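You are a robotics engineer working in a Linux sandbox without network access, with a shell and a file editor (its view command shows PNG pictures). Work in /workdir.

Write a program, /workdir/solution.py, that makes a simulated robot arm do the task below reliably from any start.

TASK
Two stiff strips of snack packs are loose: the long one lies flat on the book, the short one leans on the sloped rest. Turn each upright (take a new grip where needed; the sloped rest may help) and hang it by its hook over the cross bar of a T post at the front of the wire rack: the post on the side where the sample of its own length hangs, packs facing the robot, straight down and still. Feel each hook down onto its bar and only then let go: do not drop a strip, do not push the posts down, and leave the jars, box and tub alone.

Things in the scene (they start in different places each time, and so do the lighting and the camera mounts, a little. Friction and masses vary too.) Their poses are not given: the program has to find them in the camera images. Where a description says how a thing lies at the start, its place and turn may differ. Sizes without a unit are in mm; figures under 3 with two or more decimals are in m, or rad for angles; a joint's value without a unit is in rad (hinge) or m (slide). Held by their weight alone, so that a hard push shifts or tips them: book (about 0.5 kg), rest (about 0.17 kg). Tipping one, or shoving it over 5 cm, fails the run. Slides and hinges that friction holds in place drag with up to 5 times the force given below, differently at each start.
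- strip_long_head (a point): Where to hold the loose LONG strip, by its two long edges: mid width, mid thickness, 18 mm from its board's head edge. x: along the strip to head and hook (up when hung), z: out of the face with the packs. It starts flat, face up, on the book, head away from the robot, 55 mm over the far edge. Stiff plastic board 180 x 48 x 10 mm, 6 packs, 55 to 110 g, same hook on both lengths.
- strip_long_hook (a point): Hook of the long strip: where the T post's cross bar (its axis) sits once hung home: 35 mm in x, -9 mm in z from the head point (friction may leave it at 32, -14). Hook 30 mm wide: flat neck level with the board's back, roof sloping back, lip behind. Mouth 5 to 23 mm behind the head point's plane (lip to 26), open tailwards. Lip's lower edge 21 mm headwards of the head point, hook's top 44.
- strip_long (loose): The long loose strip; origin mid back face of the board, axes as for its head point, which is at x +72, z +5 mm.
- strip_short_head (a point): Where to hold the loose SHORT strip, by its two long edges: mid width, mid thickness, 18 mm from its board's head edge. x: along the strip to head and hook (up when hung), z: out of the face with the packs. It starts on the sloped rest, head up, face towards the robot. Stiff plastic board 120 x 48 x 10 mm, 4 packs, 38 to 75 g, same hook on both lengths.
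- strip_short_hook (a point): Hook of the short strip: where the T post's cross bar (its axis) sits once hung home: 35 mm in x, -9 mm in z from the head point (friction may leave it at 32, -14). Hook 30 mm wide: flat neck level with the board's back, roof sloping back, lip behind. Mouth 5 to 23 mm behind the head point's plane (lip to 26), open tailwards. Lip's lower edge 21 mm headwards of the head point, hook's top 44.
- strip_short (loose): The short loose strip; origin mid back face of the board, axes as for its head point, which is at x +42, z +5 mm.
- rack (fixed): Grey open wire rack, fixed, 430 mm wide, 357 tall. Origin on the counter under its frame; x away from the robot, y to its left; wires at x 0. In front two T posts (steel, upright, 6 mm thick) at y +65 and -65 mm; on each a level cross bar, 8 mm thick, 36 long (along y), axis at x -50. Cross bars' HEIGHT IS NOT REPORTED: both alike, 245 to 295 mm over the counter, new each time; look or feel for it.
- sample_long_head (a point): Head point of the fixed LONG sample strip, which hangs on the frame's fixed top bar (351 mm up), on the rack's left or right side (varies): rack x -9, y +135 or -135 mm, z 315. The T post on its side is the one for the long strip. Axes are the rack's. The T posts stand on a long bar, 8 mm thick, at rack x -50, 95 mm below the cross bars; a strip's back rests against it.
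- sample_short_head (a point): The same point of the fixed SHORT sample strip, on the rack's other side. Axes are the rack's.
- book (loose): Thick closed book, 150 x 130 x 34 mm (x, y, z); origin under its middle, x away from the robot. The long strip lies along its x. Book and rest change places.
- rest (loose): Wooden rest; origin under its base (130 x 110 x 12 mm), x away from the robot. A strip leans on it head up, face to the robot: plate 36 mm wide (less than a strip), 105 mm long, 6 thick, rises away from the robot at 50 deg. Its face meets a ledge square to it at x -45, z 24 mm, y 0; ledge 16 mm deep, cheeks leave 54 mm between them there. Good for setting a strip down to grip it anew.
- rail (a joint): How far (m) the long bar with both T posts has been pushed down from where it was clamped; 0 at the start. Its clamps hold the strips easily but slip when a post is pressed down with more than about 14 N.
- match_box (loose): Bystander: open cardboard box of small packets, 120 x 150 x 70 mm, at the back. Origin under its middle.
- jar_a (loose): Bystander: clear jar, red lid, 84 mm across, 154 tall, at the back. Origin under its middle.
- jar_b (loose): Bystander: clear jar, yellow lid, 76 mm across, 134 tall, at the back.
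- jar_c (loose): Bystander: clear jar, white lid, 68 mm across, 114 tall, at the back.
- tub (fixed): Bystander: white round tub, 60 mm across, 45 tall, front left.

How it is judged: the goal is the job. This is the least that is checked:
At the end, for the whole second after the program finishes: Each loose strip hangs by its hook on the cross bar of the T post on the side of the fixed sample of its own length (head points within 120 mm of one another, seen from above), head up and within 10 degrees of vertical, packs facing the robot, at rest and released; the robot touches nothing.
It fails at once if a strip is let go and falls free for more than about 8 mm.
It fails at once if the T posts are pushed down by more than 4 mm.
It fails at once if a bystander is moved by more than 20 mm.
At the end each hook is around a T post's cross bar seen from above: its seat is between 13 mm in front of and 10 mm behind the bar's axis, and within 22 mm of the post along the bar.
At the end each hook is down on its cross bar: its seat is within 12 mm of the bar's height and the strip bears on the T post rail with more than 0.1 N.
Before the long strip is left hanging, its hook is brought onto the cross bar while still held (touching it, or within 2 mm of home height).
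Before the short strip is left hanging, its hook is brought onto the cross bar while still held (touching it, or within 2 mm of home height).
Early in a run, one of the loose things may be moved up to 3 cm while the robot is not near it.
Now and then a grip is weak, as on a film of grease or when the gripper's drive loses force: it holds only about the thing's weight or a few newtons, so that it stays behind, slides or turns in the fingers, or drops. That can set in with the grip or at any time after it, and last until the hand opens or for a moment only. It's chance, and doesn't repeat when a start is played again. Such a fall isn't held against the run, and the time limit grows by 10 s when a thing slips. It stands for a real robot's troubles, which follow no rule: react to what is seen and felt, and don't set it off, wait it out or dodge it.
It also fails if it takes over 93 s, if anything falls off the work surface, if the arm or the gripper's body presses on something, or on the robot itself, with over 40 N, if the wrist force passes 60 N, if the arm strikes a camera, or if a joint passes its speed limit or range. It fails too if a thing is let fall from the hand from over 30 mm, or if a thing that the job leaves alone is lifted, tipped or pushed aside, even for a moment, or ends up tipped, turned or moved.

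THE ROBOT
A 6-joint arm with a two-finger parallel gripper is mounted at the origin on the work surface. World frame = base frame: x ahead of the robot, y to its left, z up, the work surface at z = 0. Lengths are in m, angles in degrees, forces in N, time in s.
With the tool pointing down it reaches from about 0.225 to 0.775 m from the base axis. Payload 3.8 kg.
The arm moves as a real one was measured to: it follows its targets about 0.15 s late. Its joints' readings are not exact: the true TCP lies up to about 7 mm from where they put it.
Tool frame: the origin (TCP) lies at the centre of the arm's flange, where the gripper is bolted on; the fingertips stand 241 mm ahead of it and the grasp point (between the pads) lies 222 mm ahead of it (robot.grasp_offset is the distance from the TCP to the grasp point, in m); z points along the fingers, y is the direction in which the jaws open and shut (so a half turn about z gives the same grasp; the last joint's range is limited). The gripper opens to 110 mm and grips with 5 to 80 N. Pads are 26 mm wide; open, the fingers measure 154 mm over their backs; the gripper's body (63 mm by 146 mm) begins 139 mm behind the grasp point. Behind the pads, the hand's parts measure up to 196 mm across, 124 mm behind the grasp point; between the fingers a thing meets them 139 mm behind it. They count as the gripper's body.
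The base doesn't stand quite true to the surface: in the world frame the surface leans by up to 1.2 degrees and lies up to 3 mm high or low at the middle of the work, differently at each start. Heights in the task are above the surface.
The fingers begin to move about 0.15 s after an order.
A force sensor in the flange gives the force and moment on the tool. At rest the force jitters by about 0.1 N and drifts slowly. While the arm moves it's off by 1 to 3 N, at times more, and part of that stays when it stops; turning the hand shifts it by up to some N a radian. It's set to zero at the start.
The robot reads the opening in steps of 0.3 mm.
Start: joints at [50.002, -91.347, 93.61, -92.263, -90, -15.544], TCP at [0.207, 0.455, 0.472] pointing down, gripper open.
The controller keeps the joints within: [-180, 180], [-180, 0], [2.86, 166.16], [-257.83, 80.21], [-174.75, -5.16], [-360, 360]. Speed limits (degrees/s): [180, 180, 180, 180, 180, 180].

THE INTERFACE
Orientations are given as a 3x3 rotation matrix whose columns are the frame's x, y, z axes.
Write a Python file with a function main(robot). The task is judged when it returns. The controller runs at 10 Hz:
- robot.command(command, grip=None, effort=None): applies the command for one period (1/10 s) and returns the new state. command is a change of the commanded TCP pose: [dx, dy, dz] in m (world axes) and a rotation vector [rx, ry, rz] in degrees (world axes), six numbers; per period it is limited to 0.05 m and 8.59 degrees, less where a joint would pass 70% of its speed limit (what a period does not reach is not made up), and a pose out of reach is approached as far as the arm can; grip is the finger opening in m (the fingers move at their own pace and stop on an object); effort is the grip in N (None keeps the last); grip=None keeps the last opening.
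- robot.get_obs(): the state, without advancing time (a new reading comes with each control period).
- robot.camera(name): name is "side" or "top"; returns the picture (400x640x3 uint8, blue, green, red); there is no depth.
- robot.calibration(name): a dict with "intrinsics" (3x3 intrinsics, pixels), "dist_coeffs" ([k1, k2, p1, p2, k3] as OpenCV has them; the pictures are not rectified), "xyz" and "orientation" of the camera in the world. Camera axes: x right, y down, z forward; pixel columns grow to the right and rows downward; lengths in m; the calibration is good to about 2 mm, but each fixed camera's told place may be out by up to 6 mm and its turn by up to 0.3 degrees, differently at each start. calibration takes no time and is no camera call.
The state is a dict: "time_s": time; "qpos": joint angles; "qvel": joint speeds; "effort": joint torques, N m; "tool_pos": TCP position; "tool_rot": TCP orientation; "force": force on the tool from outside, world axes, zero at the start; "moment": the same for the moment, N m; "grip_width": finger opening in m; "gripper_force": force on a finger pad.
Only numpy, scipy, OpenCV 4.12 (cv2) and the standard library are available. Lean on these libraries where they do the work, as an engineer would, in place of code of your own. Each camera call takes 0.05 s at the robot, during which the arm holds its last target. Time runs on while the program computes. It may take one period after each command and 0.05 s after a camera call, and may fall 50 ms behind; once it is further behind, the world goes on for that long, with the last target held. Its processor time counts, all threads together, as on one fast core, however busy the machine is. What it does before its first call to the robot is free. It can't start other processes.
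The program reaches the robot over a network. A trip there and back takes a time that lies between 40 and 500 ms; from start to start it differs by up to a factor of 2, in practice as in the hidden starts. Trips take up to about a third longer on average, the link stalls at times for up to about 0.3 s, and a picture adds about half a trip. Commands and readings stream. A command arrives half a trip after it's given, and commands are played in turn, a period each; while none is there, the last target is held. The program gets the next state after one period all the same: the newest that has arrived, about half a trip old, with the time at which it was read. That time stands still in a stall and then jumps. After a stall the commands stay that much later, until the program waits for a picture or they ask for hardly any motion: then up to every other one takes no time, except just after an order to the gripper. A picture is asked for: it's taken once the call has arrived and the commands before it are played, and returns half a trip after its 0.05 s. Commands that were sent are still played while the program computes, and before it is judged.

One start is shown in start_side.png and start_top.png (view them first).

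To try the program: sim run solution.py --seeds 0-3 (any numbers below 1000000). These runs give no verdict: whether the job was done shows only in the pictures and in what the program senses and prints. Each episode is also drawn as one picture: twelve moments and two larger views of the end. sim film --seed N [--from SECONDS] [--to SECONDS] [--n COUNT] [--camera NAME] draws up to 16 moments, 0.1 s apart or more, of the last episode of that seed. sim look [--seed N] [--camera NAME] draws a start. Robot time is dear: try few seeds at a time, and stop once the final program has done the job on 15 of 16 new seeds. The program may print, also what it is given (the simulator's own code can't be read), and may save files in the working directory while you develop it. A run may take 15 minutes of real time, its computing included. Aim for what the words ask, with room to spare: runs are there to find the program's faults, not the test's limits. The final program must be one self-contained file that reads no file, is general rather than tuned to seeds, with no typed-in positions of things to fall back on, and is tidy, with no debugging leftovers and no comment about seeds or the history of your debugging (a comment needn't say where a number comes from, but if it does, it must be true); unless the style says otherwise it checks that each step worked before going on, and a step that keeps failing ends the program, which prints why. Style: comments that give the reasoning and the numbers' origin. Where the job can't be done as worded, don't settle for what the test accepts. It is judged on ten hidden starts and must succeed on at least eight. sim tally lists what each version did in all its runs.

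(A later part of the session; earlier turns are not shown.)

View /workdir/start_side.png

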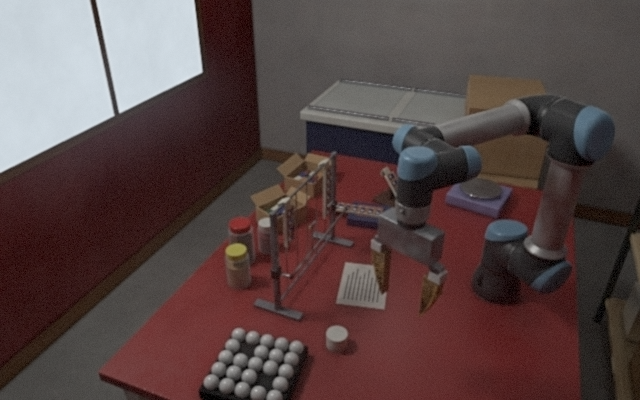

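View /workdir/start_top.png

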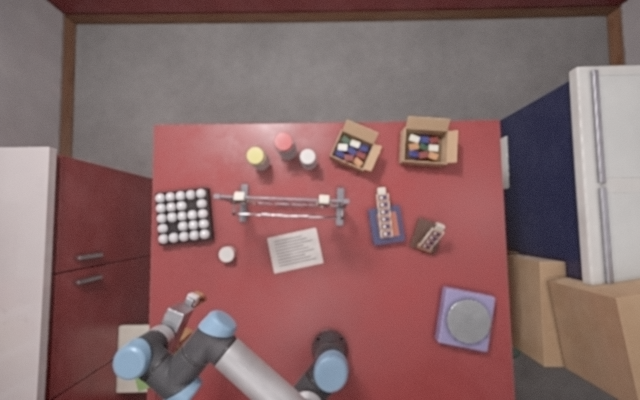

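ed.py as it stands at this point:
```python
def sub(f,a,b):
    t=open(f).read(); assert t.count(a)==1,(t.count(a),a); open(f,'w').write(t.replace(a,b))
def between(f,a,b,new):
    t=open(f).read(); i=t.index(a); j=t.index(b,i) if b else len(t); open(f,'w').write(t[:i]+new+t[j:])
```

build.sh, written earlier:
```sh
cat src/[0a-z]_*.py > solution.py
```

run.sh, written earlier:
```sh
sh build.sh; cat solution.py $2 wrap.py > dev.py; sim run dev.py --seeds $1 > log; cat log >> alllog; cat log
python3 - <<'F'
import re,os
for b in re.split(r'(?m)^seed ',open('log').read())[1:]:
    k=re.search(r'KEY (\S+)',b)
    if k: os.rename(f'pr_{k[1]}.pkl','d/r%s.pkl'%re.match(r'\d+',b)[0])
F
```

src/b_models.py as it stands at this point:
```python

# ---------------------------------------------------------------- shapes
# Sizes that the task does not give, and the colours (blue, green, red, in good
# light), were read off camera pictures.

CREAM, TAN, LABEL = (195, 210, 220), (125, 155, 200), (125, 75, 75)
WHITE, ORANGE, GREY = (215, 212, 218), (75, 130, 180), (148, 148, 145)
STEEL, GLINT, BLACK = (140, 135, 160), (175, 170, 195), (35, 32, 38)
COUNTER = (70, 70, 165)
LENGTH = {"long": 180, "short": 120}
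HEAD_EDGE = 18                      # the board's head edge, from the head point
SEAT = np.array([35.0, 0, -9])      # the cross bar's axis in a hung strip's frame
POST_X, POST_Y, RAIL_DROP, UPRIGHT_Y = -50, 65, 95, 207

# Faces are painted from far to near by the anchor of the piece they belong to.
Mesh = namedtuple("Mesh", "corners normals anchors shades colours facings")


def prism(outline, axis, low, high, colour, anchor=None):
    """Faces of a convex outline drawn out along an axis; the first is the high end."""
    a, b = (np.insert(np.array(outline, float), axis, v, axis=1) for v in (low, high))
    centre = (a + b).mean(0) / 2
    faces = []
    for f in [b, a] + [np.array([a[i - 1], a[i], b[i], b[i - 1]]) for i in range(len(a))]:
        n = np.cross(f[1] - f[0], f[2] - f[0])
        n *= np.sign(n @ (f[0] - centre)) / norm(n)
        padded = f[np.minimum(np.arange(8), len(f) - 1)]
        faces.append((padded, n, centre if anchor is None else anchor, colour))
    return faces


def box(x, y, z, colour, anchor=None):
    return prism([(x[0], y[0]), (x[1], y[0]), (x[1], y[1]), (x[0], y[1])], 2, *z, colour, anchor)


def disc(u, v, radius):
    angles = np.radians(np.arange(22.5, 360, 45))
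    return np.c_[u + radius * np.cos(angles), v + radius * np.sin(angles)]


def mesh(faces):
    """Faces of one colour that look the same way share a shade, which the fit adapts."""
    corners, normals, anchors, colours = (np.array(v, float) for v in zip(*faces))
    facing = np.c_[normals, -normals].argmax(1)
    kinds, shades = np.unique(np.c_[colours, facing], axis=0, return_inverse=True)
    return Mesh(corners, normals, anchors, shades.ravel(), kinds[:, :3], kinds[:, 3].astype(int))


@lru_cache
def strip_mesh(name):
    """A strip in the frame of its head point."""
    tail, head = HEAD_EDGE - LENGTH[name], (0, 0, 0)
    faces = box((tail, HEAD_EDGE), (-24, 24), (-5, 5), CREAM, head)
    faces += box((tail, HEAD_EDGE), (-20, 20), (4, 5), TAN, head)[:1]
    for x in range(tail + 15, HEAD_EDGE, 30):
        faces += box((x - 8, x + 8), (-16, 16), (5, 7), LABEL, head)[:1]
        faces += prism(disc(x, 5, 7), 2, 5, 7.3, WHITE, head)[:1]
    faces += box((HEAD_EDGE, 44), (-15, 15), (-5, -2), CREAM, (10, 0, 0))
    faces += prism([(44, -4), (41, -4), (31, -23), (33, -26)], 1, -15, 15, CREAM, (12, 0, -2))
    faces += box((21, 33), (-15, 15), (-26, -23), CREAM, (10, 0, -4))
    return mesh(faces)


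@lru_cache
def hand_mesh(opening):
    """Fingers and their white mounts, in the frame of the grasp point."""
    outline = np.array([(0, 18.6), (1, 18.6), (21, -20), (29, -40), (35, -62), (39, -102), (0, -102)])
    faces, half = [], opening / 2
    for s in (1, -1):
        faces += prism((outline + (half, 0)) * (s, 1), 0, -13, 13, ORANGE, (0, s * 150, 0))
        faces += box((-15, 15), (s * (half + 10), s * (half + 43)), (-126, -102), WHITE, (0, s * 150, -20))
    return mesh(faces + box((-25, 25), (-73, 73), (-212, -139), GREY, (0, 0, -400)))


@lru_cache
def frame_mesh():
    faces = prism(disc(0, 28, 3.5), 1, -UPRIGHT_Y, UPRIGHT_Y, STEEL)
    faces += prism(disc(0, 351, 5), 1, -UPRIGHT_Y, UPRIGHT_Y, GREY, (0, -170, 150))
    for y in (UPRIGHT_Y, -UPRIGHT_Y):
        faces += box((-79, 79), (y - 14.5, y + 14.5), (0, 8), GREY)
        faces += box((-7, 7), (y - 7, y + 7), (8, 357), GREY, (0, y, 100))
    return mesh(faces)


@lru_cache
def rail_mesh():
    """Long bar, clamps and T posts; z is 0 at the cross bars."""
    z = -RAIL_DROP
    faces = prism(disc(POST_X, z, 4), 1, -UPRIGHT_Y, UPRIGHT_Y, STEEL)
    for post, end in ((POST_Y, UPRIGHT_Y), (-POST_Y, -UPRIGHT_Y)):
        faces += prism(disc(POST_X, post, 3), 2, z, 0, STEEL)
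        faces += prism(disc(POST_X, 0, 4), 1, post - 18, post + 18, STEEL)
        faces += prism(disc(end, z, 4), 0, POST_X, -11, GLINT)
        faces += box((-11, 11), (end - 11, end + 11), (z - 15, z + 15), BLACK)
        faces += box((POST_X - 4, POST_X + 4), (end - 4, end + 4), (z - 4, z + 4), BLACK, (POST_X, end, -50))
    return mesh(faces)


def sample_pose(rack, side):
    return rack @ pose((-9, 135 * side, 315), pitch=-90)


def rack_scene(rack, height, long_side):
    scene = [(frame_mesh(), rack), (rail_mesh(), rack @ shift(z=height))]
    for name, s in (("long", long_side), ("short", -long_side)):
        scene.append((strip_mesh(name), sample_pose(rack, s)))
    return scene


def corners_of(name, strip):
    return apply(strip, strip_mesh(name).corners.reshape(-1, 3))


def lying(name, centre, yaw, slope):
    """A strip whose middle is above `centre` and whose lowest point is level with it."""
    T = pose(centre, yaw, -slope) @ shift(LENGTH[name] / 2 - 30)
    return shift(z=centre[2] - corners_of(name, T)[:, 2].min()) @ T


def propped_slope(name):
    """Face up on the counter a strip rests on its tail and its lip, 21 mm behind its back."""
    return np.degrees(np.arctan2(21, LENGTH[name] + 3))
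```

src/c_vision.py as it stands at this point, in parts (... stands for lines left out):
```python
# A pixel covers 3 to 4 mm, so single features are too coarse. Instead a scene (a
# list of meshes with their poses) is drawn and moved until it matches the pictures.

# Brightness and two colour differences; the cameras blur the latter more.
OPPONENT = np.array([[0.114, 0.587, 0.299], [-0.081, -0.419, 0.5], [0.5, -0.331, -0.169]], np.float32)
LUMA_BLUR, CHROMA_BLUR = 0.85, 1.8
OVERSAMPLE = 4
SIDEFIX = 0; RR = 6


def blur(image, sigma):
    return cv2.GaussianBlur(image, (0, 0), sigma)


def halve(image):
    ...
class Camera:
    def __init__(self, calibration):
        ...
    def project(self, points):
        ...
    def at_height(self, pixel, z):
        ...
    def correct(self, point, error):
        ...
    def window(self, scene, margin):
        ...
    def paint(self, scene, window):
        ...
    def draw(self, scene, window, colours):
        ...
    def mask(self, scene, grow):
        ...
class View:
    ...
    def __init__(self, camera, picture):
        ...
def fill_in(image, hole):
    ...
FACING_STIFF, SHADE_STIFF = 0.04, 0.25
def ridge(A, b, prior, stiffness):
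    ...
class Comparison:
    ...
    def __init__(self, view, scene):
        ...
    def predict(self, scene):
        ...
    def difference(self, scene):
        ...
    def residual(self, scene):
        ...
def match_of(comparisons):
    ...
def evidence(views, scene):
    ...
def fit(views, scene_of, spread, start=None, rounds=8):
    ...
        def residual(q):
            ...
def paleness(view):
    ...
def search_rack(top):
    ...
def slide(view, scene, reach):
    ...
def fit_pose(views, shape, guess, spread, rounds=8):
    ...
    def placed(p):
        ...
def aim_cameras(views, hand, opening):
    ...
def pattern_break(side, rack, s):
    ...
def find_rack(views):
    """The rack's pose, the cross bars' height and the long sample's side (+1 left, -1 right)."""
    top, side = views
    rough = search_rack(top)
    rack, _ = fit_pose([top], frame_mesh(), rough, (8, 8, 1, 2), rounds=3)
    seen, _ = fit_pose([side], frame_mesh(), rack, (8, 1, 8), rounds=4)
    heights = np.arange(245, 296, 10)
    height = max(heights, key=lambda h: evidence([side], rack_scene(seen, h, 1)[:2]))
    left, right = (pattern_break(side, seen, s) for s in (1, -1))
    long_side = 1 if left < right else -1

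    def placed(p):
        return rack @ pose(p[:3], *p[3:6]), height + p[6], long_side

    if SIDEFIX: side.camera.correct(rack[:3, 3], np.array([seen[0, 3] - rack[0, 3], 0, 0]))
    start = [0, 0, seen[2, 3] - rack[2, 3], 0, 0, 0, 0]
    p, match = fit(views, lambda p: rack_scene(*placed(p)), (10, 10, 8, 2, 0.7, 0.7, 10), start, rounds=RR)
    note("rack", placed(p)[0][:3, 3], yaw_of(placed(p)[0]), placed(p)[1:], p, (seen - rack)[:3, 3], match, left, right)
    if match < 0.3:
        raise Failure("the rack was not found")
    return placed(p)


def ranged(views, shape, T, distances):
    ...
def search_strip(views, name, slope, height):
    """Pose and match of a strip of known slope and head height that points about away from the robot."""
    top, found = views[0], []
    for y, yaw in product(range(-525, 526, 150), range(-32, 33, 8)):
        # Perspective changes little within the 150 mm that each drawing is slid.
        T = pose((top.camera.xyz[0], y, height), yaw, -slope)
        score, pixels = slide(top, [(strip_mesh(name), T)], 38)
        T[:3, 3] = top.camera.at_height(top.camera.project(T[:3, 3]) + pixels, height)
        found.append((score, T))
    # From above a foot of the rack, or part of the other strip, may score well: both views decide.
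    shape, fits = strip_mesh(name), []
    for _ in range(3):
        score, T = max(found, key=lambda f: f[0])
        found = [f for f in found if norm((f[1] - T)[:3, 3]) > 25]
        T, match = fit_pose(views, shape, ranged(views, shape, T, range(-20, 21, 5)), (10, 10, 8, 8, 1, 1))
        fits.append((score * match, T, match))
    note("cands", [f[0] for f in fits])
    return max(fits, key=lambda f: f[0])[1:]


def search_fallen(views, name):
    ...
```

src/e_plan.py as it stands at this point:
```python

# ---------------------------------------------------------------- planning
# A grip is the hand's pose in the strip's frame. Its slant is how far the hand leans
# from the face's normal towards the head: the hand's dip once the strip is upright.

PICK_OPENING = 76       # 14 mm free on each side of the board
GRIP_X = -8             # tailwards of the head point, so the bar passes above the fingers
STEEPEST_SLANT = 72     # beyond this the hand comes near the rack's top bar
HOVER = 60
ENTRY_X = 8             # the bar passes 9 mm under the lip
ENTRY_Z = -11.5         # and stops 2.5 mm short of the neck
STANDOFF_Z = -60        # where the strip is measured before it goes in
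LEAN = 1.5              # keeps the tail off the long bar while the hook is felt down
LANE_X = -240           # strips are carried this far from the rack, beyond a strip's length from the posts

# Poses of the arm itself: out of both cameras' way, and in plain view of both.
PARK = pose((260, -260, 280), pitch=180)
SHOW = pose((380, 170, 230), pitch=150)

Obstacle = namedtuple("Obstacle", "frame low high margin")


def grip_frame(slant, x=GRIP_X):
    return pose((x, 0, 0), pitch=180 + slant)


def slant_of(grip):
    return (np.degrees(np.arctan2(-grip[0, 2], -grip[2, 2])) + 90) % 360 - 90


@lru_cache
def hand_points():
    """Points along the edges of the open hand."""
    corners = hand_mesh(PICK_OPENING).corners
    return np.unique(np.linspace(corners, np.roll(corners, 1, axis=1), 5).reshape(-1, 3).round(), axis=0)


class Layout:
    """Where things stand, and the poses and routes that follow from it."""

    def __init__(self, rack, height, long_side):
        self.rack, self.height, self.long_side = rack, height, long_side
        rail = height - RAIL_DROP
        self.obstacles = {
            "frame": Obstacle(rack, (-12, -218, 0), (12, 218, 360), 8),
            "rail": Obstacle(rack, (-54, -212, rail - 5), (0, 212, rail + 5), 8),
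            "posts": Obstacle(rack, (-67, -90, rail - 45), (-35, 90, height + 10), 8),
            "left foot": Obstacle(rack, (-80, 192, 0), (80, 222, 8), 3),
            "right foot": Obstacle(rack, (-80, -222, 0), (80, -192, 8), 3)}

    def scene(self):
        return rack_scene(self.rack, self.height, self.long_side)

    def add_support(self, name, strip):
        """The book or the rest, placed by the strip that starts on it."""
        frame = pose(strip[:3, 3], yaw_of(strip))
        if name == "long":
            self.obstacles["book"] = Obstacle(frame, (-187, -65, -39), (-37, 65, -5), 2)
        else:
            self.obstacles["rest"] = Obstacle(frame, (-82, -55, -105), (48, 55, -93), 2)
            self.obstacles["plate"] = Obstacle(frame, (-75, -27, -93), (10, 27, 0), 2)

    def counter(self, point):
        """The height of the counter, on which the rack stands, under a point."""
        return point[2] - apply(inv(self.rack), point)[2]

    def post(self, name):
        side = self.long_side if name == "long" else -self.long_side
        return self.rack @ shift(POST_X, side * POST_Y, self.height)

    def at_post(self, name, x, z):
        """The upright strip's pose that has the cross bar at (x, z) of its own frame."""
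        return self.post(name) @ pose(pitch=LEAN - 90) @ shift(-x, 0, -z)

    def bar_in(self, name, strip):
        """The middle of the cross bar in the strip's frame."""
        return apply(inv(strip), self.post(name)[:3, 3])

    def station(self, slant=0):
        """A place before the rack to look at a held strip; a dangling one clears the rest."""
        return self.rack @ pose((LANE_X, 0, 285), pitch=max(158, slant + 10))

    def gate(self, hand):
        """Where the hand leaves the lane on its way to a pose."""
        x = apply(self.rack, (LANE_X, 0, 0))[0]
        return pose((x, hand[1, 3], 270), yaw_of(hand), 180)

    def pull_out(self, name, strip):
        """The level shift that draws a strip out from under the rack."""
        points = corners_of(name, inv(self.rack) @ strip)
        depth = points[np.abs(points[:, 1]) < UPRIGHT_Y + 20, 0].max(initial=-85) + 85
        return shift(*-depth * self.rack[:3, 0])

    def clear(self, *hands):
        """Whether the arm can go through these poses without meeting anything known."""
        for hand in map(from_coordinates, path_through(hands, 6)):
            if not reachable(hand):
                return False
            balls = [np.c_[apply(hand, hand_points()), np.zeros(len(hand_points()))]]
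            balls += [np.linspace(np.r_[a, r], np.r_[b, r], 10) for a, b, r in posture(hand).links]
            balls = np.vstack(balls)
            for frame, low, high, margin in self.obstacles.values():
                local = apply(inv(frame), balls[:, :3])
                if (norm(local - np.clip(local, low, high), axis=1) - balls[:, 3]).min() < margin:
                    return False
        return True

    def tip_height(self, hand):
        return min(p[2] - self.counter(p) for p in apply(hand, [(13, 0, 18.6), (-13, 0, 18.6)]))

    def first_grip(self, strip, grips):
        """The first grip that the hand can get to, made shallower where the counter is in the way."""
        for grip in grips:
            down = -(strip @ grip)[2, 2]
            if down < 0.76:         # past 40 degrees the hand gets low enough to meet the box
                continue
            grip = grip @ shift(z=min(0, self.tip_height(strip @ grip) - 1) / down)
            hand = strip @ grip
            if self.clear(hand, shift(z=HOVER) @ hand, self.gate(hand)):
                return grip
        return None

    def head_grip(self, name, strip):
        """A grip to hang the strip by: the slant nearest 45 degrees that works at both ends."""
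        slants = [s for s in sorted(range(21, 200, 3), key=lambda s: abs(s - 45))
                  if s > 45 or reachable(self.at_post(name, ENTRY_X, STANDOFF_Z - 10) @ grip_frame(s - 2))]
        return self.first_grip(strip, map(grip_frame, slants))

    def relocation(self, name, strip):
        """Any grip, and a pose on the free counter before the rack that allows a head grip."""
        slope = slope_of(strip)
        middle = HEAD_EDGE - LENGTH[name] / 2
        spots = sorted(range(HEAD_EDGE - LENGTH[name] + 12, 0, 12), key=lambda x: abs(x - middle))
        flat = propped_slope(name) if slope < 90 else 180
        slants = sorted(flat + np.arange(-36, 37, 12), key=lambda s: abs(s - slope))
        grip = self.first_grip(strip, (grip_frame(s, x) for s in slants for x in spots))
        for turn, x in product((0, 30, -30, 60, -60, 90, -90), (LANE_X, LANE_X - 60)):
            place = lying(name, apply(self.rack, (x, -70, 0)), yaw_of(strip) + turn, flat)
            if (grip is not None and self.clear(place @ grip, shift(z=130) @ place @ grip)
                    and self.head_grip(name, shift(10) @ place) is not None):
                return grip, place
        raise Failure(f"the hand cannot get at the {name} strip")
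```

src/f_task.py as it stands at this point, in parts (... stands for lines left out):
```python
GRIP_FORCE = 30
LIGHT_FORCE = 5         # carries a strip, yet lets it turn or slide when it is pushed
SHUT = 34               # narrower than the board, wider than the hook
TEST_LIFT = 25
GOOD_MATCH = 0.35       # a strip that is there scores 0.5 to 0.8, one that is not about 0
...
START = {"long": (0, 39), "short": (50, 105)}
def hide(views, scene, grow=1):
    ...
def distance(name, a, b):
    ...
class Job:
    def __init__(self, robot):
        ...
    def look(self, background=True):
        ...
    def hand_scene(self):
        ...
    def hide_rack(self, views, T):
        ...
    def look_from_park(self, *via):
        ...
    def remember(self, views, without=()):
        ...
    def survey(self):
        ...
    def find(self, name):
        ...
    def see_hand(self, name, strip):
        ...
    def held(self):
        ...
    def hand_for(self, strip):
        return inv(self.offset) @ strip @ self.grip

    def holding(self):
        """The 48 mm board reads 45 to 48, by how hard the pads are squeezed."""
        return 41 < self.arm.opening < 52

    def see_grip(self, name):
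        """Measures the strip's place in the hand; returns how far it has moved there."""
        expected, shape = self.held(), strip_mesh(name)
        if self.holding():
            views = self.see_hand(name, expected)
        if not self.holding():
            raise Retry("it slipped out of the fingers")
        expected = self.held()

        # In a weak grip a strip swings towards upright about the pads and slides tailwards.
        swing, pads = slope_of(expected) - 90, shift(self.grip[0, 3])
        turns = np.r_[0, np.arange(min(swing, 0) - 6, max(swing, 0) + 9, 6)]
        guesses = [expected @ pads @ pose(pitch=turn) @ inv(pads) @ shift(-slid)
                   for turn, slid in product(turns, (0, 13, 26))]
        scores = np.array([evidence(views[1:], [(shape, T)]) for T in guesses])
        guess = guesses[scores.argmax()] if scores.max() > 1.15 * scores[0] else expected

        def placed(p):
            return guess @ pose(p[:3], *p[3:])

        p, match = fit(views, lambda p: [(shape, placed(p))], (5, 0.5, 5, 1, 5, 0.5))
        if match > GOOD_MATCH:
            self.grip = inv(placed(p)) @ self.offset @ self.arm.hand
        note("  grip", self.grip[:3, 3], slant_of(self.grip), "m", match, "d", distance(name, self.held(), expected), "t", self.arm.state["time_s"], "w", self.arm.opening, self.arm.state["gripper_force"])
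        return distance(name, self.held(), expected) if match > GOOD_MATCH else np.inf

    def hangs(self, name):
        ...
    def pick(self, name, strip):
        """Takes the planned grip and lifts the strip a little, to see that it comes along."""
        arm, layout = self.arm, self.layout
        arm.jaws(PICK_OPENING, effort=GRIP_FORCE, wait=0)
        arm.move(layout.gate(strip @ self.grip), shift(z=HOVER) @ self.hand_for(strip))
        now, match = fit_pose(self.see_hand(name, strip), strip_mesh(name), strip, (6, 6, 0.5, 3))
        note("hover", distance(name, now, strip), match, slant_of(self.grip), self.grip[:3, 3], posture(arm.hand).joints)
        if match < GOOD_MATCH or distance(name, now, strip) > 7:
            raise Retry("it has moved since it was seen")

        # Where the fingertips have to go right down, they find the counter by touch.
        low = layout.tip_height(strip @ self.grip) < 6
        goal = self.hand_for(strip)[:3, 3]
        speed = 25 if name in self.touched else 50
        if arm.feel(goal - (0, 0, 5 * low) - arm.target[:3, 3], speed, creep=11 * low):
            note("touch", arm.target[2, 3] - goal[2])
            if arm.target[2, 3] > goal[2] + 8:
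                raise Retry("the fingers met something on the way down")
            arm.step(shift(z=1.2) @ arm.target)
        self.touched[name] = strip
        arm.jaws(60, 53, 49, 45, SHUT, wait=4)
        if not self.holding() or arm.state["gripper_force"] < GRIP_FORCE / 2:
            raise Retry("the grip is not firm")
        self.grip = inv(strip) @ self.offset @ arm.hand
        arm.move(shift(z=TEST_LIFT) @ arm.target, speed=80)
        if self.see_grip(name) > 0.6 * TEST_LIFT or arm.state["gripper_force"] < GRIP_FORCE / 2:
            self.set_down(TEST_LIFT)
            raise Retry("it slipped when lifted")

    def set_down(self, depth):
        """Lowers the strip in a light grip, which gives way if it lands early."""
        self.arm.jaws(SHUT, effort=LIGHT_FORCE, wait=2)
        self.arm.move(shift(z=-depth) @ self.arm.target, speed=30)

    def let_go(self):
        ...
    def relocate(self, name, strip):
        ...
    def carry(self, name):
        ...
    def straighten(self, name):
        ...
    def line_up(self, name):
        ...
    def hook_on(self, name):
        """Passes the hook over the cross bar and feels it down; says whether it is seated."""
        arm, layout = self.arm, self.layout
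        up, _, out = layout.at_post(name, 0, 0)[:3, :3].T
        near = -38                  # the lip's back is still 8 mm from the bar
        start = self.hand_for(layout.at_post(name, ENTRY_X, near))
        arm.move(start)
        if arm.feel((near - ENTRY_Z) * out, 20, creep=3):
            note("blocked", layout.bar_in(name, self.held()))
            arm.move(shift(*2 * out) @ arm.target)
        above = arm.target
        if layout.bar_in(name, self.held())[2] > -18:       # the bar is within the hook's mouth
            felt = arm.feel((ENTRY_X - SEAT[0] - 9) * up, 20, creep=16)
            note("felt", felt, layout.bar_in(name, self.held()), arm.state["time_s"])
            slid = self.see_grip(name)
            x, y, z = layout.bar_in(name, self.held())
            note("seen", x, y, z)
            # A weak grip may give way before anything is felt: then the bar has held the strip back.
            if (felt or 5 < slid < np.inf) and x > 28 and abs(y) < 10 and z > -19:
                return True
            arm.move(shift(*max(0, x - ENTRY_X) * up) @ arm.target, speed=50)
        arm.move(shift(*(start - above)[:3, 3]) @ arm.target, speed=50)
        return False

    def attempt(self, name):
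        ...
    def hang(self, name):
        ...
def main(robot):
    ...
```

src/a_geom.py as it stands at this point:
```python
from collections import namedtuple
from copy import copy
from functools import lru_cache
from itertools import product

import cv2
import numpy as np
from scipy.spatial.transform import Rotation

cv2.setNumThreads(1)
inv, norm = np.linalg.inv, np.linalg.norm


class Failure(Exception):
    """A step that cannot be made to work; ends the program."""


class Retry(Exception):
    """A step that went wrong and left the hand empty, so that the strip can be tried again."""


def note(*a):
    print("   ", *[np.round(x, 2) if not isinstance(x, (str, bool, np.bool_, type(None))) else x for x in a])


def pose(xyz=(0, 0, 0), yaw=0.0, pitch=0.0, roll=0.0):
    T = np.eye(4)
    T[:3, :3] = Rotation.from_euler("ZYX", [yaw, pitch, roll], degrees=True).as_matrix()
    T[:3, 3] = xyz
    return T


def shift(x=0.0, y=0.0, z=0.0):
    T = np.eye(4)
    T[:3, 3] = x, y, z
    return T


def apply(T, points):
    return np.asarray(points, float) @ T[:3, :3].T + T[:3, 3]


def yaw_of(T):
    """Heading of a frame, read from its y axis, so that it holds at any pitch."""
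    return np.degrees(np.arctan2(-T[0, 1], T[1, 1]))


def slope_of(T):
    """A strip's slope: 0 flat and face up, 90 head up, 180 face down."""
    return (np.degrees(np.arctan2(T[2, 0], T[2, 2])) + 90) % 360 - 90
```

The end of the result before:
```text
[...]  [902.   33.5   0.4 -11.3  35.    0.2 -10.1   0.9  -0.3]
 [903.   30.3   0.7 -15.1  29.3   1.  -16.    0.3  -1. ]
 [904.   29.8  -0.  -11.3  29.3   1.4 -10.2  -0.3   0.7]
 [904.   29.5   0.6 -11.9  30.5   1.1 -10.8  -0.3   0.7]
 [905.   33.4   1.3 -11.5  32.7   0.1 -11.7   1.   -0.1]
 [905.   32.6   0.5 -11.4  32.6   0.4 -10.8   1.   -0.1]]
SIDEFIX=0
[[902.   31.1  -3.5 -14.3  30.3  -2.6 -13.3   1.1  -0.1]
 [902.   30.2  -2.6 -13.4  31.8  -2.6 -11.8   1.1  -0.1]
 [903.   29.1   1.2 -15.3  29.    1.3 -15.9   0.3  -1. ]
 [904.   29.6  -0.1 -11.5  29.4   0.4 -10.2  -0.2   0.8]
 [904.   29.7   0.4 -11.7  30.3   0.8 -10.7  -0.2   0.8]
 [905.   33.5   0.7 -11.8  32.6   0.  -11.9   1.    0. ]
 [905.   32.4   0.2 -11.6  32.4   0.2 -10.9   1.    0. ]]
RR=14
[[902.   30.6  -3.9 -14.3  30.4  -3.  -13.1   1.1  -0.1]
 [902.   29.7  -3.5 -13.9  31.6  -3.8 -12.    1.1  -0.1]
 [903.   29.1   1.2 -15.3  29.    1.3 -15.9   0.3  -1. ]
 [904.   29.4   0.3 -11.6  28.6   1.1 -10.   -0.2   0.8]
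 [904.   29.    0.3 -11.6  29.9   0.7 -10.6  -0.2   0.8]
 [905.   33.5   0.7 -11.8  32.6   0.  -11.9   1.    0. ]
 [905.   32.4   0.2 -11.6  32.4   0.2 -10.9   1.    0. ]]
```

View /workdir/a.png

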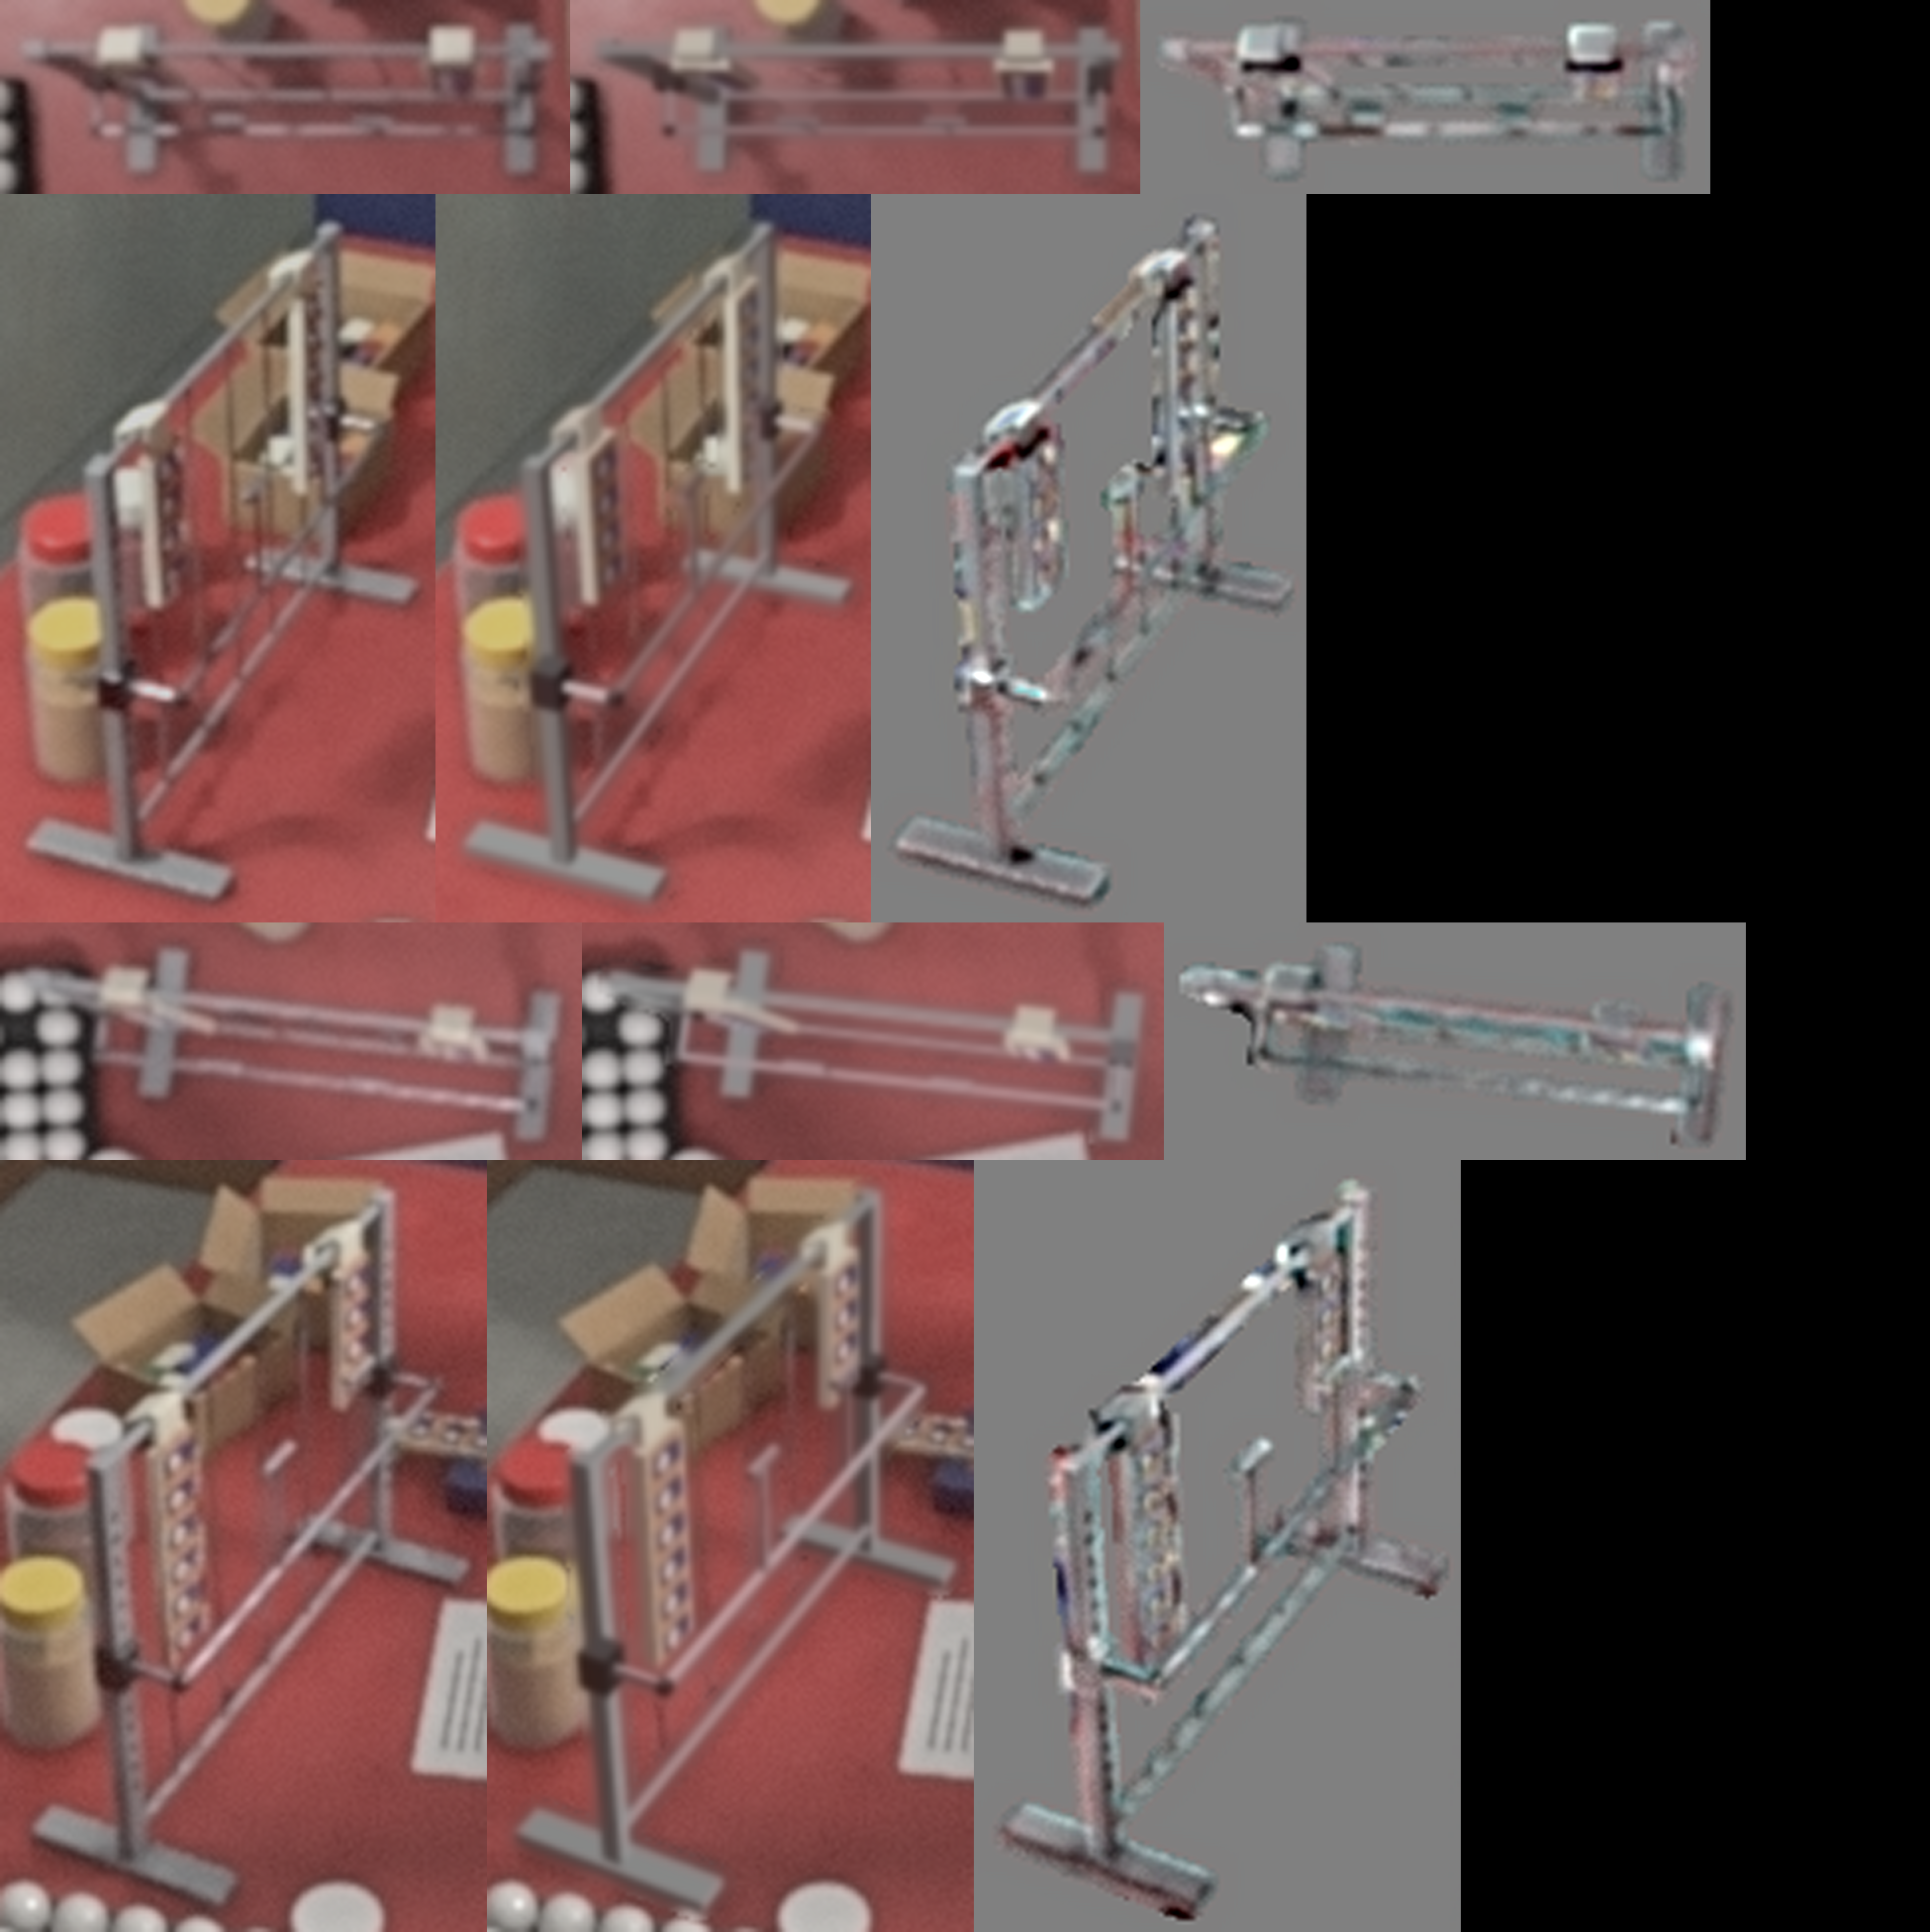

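```bash
cd /workdir; python3 - <<'E'
from ed import *
f='src/b_models.py'
sub(f,"(-5, -2), CREAM","(-5, -2), HOOK");sub(f,"-15, 15, CREAM","-15, 15, HOOK");sub(f,"(-26, -23), CREAM","(-26, -23), HOOK")
sub(f,"COUNTER = (70, 70, 165)","HOOK, COUNTER = (205, 220, 226), (70, 70, 165)")
sub(f,"    for x in range(tail + 15","    faces += prism([(-20, -2), (20, -2), (20, 6), (-20, 6)], 0, 0, HEAD_EDGE, TAN, head)[:1]\n    for x in range(tail + 15")
f='src/c_vision.py'
sub(f,"    if SIDEFIX: side","    # Both cameras measure x; what they still disagree by is put down to the side one.\n    side")
sub(f,"\nSIDEFIX = 0; RR = 6","");sub(f,"rounds=RR","rounds=6")
sub(f,"    shape, fits = strip_mesh(name), []\n    for _ in range(3):","    shape, fits = strip_mesh(name), []\n    least = max(f[0] for f in found) - 0.15\n    found = [f for f in found if f[0] > least]\n    while found and len(fits) < 3:")
f='src/e_plan.py'
sub(f,"ENTRY_X = 8             # the bar passes 9 mm","ENTRY_X = 6             # the bar passes 11 mm")
sub(f,"GRIP_X = -8 ","GRIP_X = -9 ")
f='src/f_task.py'
sub(f,"20, creep=3)","25, creep=5)"); sub(f,"shift(*2 * out)","shift(*1.5 * out)")
sub(f,"- 9) * up, 20, creep=16)","- 8) * up, 25, creep=16)"); sub(f,"x > 28 and","x > 25 and")
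between(f,"        arm.jaws(60, 53","        self.grip = inv(strip)","        self.close()\n")
sub(f,"    def set_down",'''    def close(self):
        """Closes on the board; a grip that is felt to be weak is taken anew."""
        for _ in range(3):
            self.arm.jaws(60, 53, 49, 45, SHUT, wait=5)
            if not self.holding():
                break
            if self.firm():
                return
            print("the grip is weak: gripping again")
            self.arm.jaws(50, 60, PICK_OPENING, wait=1)
        raise Retry("the fingers got no firm hold")

    def set_down''')
sub(f,'or arm.state["gripper_force"] < GRIP_FORCE / 2','or not self.firm()')
sub(f,"    def see_grip",'''    def firm(self):
        return self.arm.state["gripper_force"] > GRIP_FORCE / 2

    def see_grip''')
sub('src/a_geom.py','def note(*a):\n','def note(*a):\n    np.set_printoptions(suppress=True)\n')
E
sh build.sh; export OMP_NUM_THREADS=1; python3 rp.py 902,903,904,905 SHADE_STIFF=.25 SHADE_STIFF=.1; sh run.sh 6-9 | grep -v " hand \["
```

```text
SHADE_STIFF=.25
[[902.   33.2  -0.2 -11.6  32.9  -0.  -10.6   1.   -0.4]
 [902.   31.9  -0.4 -12.2  33.3  -0.3 -10.6   1.   -0.4]
 [903.   29.7   1.  -15.   30.2   0.6 -14.2   0.3  -1. ]
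 [904.   28.9  -0.4 -12.5  29.    0.7 -11.   -0.4   0.7]
 [904.   29.5   0.4 -12.   30.5   0.8 -11.2  -0.4   0.7]
 [905.   33.3   1.8 -11.8  31.6   0.5 -12.    1.   -0.2]
 [905.   32.7   0.8 -11.5  32.7   0.4 -11.    1.   -0.2]]
SHADE_STIFF=.1
[[902.   32.9  -0.1 -11.8  32.8  -0.3 -10.8   0.8  -0.5]
 [902.   32.7   0.5 -11.9  33.7   0.3 -10.7   0.8  -0.5]
 [903.   30.2   2.2 -14.1  31.    1.8 -14.4   0.3  -1.1]
 [904.   29.   -0.1 -12.   29.9   1.2 -11.1  -0.2   0.6]
 [904.   29.8   0.5 -11.6  30.3   0.7 -10.9  -0.2   0.6]
 [905.   32.6   1.6 -11.9  32.2   0.6 -11.8   1.   -0.1]
 [905.   32.8   0.8 -11.6  32.7   0.3 -10.9   1.   -0.1]]
seed 6: ran (56.2 s, 3.56 s of it while the program computed)
  peaks (forces smoothed over 0.04 s; joint_speed as a share of its limit): {'wrist_N': 2.42, 'joint_speed': 0.44}
  printed:
        aim [-2.68 -2.74  0.07] 0.74
        aim [ 0.2  -3.63  5.67] 0.58
        rack [595.42 201.81  -0.35] -1.74 [276.77  -1.  ] [-2.25  0.38 -0.37 -0.06  0.59  0.19  1.77] [ 0.73 -0.58 -1.02] 0.67 0.33 0.17
        cands [0.47]
        cands [0.72 0.4 ]
        found short [ 544.58 -138.67  101.85] 13.99 50.7 0.03 0.78 t 4.72
        hover 1.28 0.74 45.0 [-9.  0.  0.] [ -31.47  -84.36  101.45 -110.03  -84.88  -45.26]
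          grip [-9.61  0.22 -1.47] 44.91 m 0.57 d 1.77 t 12.88 w 45.83 29.93
          grip [-10.88   0.14  -0.17] 44.19 m 0.6 d 1.92 t 15.83 w 45.83 29.93
          grip [-10.97  -0.04  -2.7 ] 44.92 m 0.69 d 2.67 t 17.63 w 45.83 29.93
        felt True [ 33.08  -0.   -11.5 ] 24.97
          grip [-10.51  -0.34  -1.38] 45.67 m 0.55 d 2.83 t 24.97 w 45.83 29.93
        seen 32.63 -0.66 -11.06
        HANGS short [-0.04 -1.61  0.83] 92.52 0.51 t 28.56
    short strip: hung
        cands [0.48]
        found long [ 579.28 -367.97   31.28] 4.43 0.36 -0.0 0.67 t 31.12
        hover 0.76 0.73 39.0 [-9.  0.  0.] [ -33.76  -32.05   30.78  -56.67 -112.82  -31.49]
          grip [-6.5   0.48 -5.32] 40.97 m 0.76 d 6.17 t 37.92 w 45.83 29.72
          grip [-8.98 -0.17 -1.9 ] 38.22 m 0.6 d 6.5 t 41.99 w 45.83 29.71
          grip [-8.67 -0.3  -2.64] 38.43 m 0.7 d 1.46 t 43.93 w 45.83 29.71
        felt True [ 32.82   0.   -11.51] 50.85
          grip [-8.63 -0.2  -3.42] 37.99 m 0.62 d 2.04 t 50.85 w 45.83 29.72
        seen 33.26 -0.36 -9.93
        HANGS long [-0.02 -0.44  0.63] 89.13 0.44 t 54.59
    long strip: hung
    KEY 0.535871
seed 7: ran (56.73 s, 3.52 s of it while the program computed)
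  peaks (forces smoothed over 0.04 s; joint_speed as a share of its limit): {'wrist_N': 2.19, 'joint_speed': 0.44}
  printed:
        aim [-4.1  -1.88  0.17] 0.67
        aim [ 3.75 -1.8   4.09] 0.63
        rack [620.09 193.26  -0.87] -3.59 [244.15   1.  ] [ 3.68 -0.46 -0.85 -0.06 -0.56  0.88 -0.85] [-2.12 -0.23  0.84] 0.6 0.11 0.34
        cands [0.66]
        cands [0.39 0.49]
        found short [ 568.81 -176.04   94.81] -9.4 50.33 0.02 0.67 t 4.64
        hover 0.8 0.66 45.0 [-9.  0.  0.] [ -32.15  -80.19   98.09 -112.3   -86.77  -22.56]
          grip [-11.13   0.05  -2.1 ] 42.77 m 0.5 d 6.12 t 12.89 w 45.83 29.99
          grip [-11.09   0.16  -2.82] 46.3 m 0.74 d 5.09 t 15.88 w 45.83 29.99
          grip [-10.16   0.34  -0.42] 46.36 m 0.77 d 2.68 t 17.78 w 45.83 29.99
        felt True [ 33.26   0.02 -11.48] 25.08
          grip [-9.89  0.15  0.03] 46.26 m 0.67 d 0.63 t 25.08 w 45.83 29.99
        seen 33.86 -0.43 -10.23
        HANGS short [-0.86 -1.18  0.24] 91.29 0.68 t 28.83
    short strip: hung
        cands [0.67]
        found long [ 580.64 -343.52   26.37] -9.24 0.82 -0.01 0.77 t 31.02
        hover 1.11 0.67 39.0 [-9.  0.  0.] [ -34.94  -30.23   27.12  -51.69 -105.84  -20.5 ]
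          grip [-7.92  0.17 -0.05] 38.9 m 0.71 d 1.59 t 37.94 w 45.83 29.99
          grip [-7.86 -0.1  -0.44] 39.67 m 0.69 d 2.38 t 41.93 w 45.83 29.99
          grip [-6.77 -0.28  4.24] 39.83 m 0.74 d 5.21 t 43.83 w 45.83 29.99
        felt True [ 33.19   0.03 -11.52] 51.12
          grip [-5.26 -0.34  5.29] 39.3 m 0.69 d 1.91 t 51.12 w 45.83 29.99
        seen 33.94 -0.64 -9.83
        HANGS long [-0.76 -1.07  0.51] 90.78 0.66 t 55.04
    long strip: hung
    KEY 0.463369
seed 8: ran (54.84 s, 3.35 s of it while the program computed)
  peaks (forces smoothed over 0.04 s; joint_speed as a share of its limit): {'wrist_N': 3.37, 'joint_speed': 0.44}
  printed:
        aim [-1.9  -1.65  0.11] 0.61
        aim [-3.48 -6.48  8.83] 0.7
        rack [583.16 197.29  -4.46] 3.92 [264.08  -1.  ] [-0.97 -0.08 -3.89  0.12  0.36  0.19 -0.92] [-4.06 -0.46 -2.76] 0.63 0.16 0.11
        cands [0.59]
        cands [0.63 0.41]
        found short [ 492.8  -197.04   97.11] -14.65 50.44 -0.02 0.71 t 4.76
        hover 1.81 0.71 45.0 [-9.  0.  0.] [ -37.14  -89.33  108.13 -114.32  -89.16  -22.52]
          grip [-11.91   0.04  -3.4 ] 46.52 m 0.77 d 4.61 t 13.0 w 45.83 30.0
          grip [-13.09  -0.03  -1.93] 45.54 m 0.64 d 2.09 t 15.82 w 45.83 30.0
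          grip [-14.68   0.53  -3.78] 45.15 m 0.74 d 3.16 t 17.6 w 45.83 30.0
        felt True [ 31.12   0.04 -11.46] 24.28
          grip [-13.74   0.85  -3.11] 44.74 m 0.63 d 1.51 t 24.28 w 45.83 30.0
        seen 31.54 -0.29 -10.38
        HANGS short [-2.31  0.24 -0.03] 89.48 0.68 t 27.92
    short strip: hung
        cands [0.6]
        found long [ 545.64 -396.17   29.59] -0.25 -0.18 -0.02 0.74 t 30.37
        hover 0.42 0.73 39.0 [-9.  0.  0.] [ -37.34  -34.78   36.7   -59.33 -113.09  -29.89]
          grip [-8.32  0.33 -2.3 ] 40.34 m 0.76 d 2.57 t 37.16 w 45.83 29.98
          grip [-10.43  -0.17  -1.05] 39.69 m 0.64 d 3.31 t 41.12 w 45.83 29.98
          grip [-11.43  -0.18  -1.26] 39.49 m 0.75 d 1.66 t 42.97 w 45.83 29.98
        felt True [ 31.     0.03 -11.48] 49.52
          grip [-11.08   0.19  -1.41] 39.4 m 0.67 d 1.05 t 49.52 w 45.83 29.98
        seen 30.93 -0.31 -10.33
        HANGS long [-2.13  0.19  0.73] 89.57 0.64 t 53.28
    long strip: hung
    KEY 0.520743
seed 9: ran (58.55 s, 3.28 s of it while the program computed)
  peaks (forces smoothed over 0.04 s; joint_speed as a share of its limit): {'wrist_N': 2.3, 'joint_speed': 0.42}
  printed:
        aim [ 5.26  2.75 -0.49] 0.66
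        aim [ 4.37  4.35 -5.61] 0.72
        rack [620.33 230.45  -9.03] 3.97 [287.04  -1.  ] [-4.59 -0.72 -8.5   0.24  0.93 -0.23  2.04] [-0.81 -0.24 -8.3 ] 0.63 0.38 0.08
        cands [0.72]
        cands [0.73 0.49]
        found short [ 499.41 -412.03   98.94] -0.69 50.44 -0.02 0.8 t 4.65
        hover 1.58 0.75 45.0 [-9.  0.  0.] [ -53.73  -73.09   88.42 -109.41  -86.28  -52.96]
    the grip is weak: gripping again
          grip [-12.62   0.38  -5.35] 43.2 m 0.68 d 8.99 t 14.08 w 44.82 30.0
          grip [-13.05   0.28  -5.59] 44.19 m 0.77 d 1.33 t 17.63 w 44.82 30.0
          grip [-11.59   0.52  -4.78] 44.23 m 0.75 d 2.29 t 19.38 w 44.82 30.0
        felt True [ 32.93   0.   -11.46] 27.42
          grip [-10.65   0.35  -4.78] 43.53 m 0.74 d 1.55 t 27.42 w 44.82 30.0
        seen 34.32 -0.44 -10.25
        HANGS short [-0.5  -1.3  -0.22] 89.07 0.75 t 31.13
    short strip: hung
        cands [0.72]
        found long [ 567.72 -154.38   31.01] -0.44 -0.67 -0.01 0.8 t 33.83
        hover 0.62 0.74 39.0 [-9.  0.  0.] [ -21.34  -45.22   54.35  -61.47 -103.46  -16.15]
          grip [-7.32  0.15 -0.06] 38.56 m 0.77 d 2.14 t 40.79 w 44.82 30.0
          grip [-11.4   -0.26  -2.92] 39.23 m 0.76 d 5.05 t 44.22 w 44.82 30.0
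          grip [-8.95 -0.11 -0.65] 38.64 m 0.81 d 3.4 t 46.16 w 44.82 30.0
        felt True [ 32.72  -0.02 -11.46] 53.13
          grip [-7.75  0.04 -0.16] 38.1 m 0.75 d 1.53 t 53.13 w 44.82 30.0
        seen 33.92 -0.11 -9.98
        HANGS long [-0.59 -0.27  0.2 ] 88.99 0.75 t 56.92
    long strip: hung
    KEY 0.508146
seed 6 drawn, picture: /workdir/pics/film_28_6.png
seed 7 drawn, picture: /workdir/pics/film_28_7.png
seed 8 drawn, picture: /workdir/pics/film_28_8.png
seed 9 drawn, picture: /workdir/pics/film_28_9.png
4 run
```

View /workdir/pics/film_28_8.png

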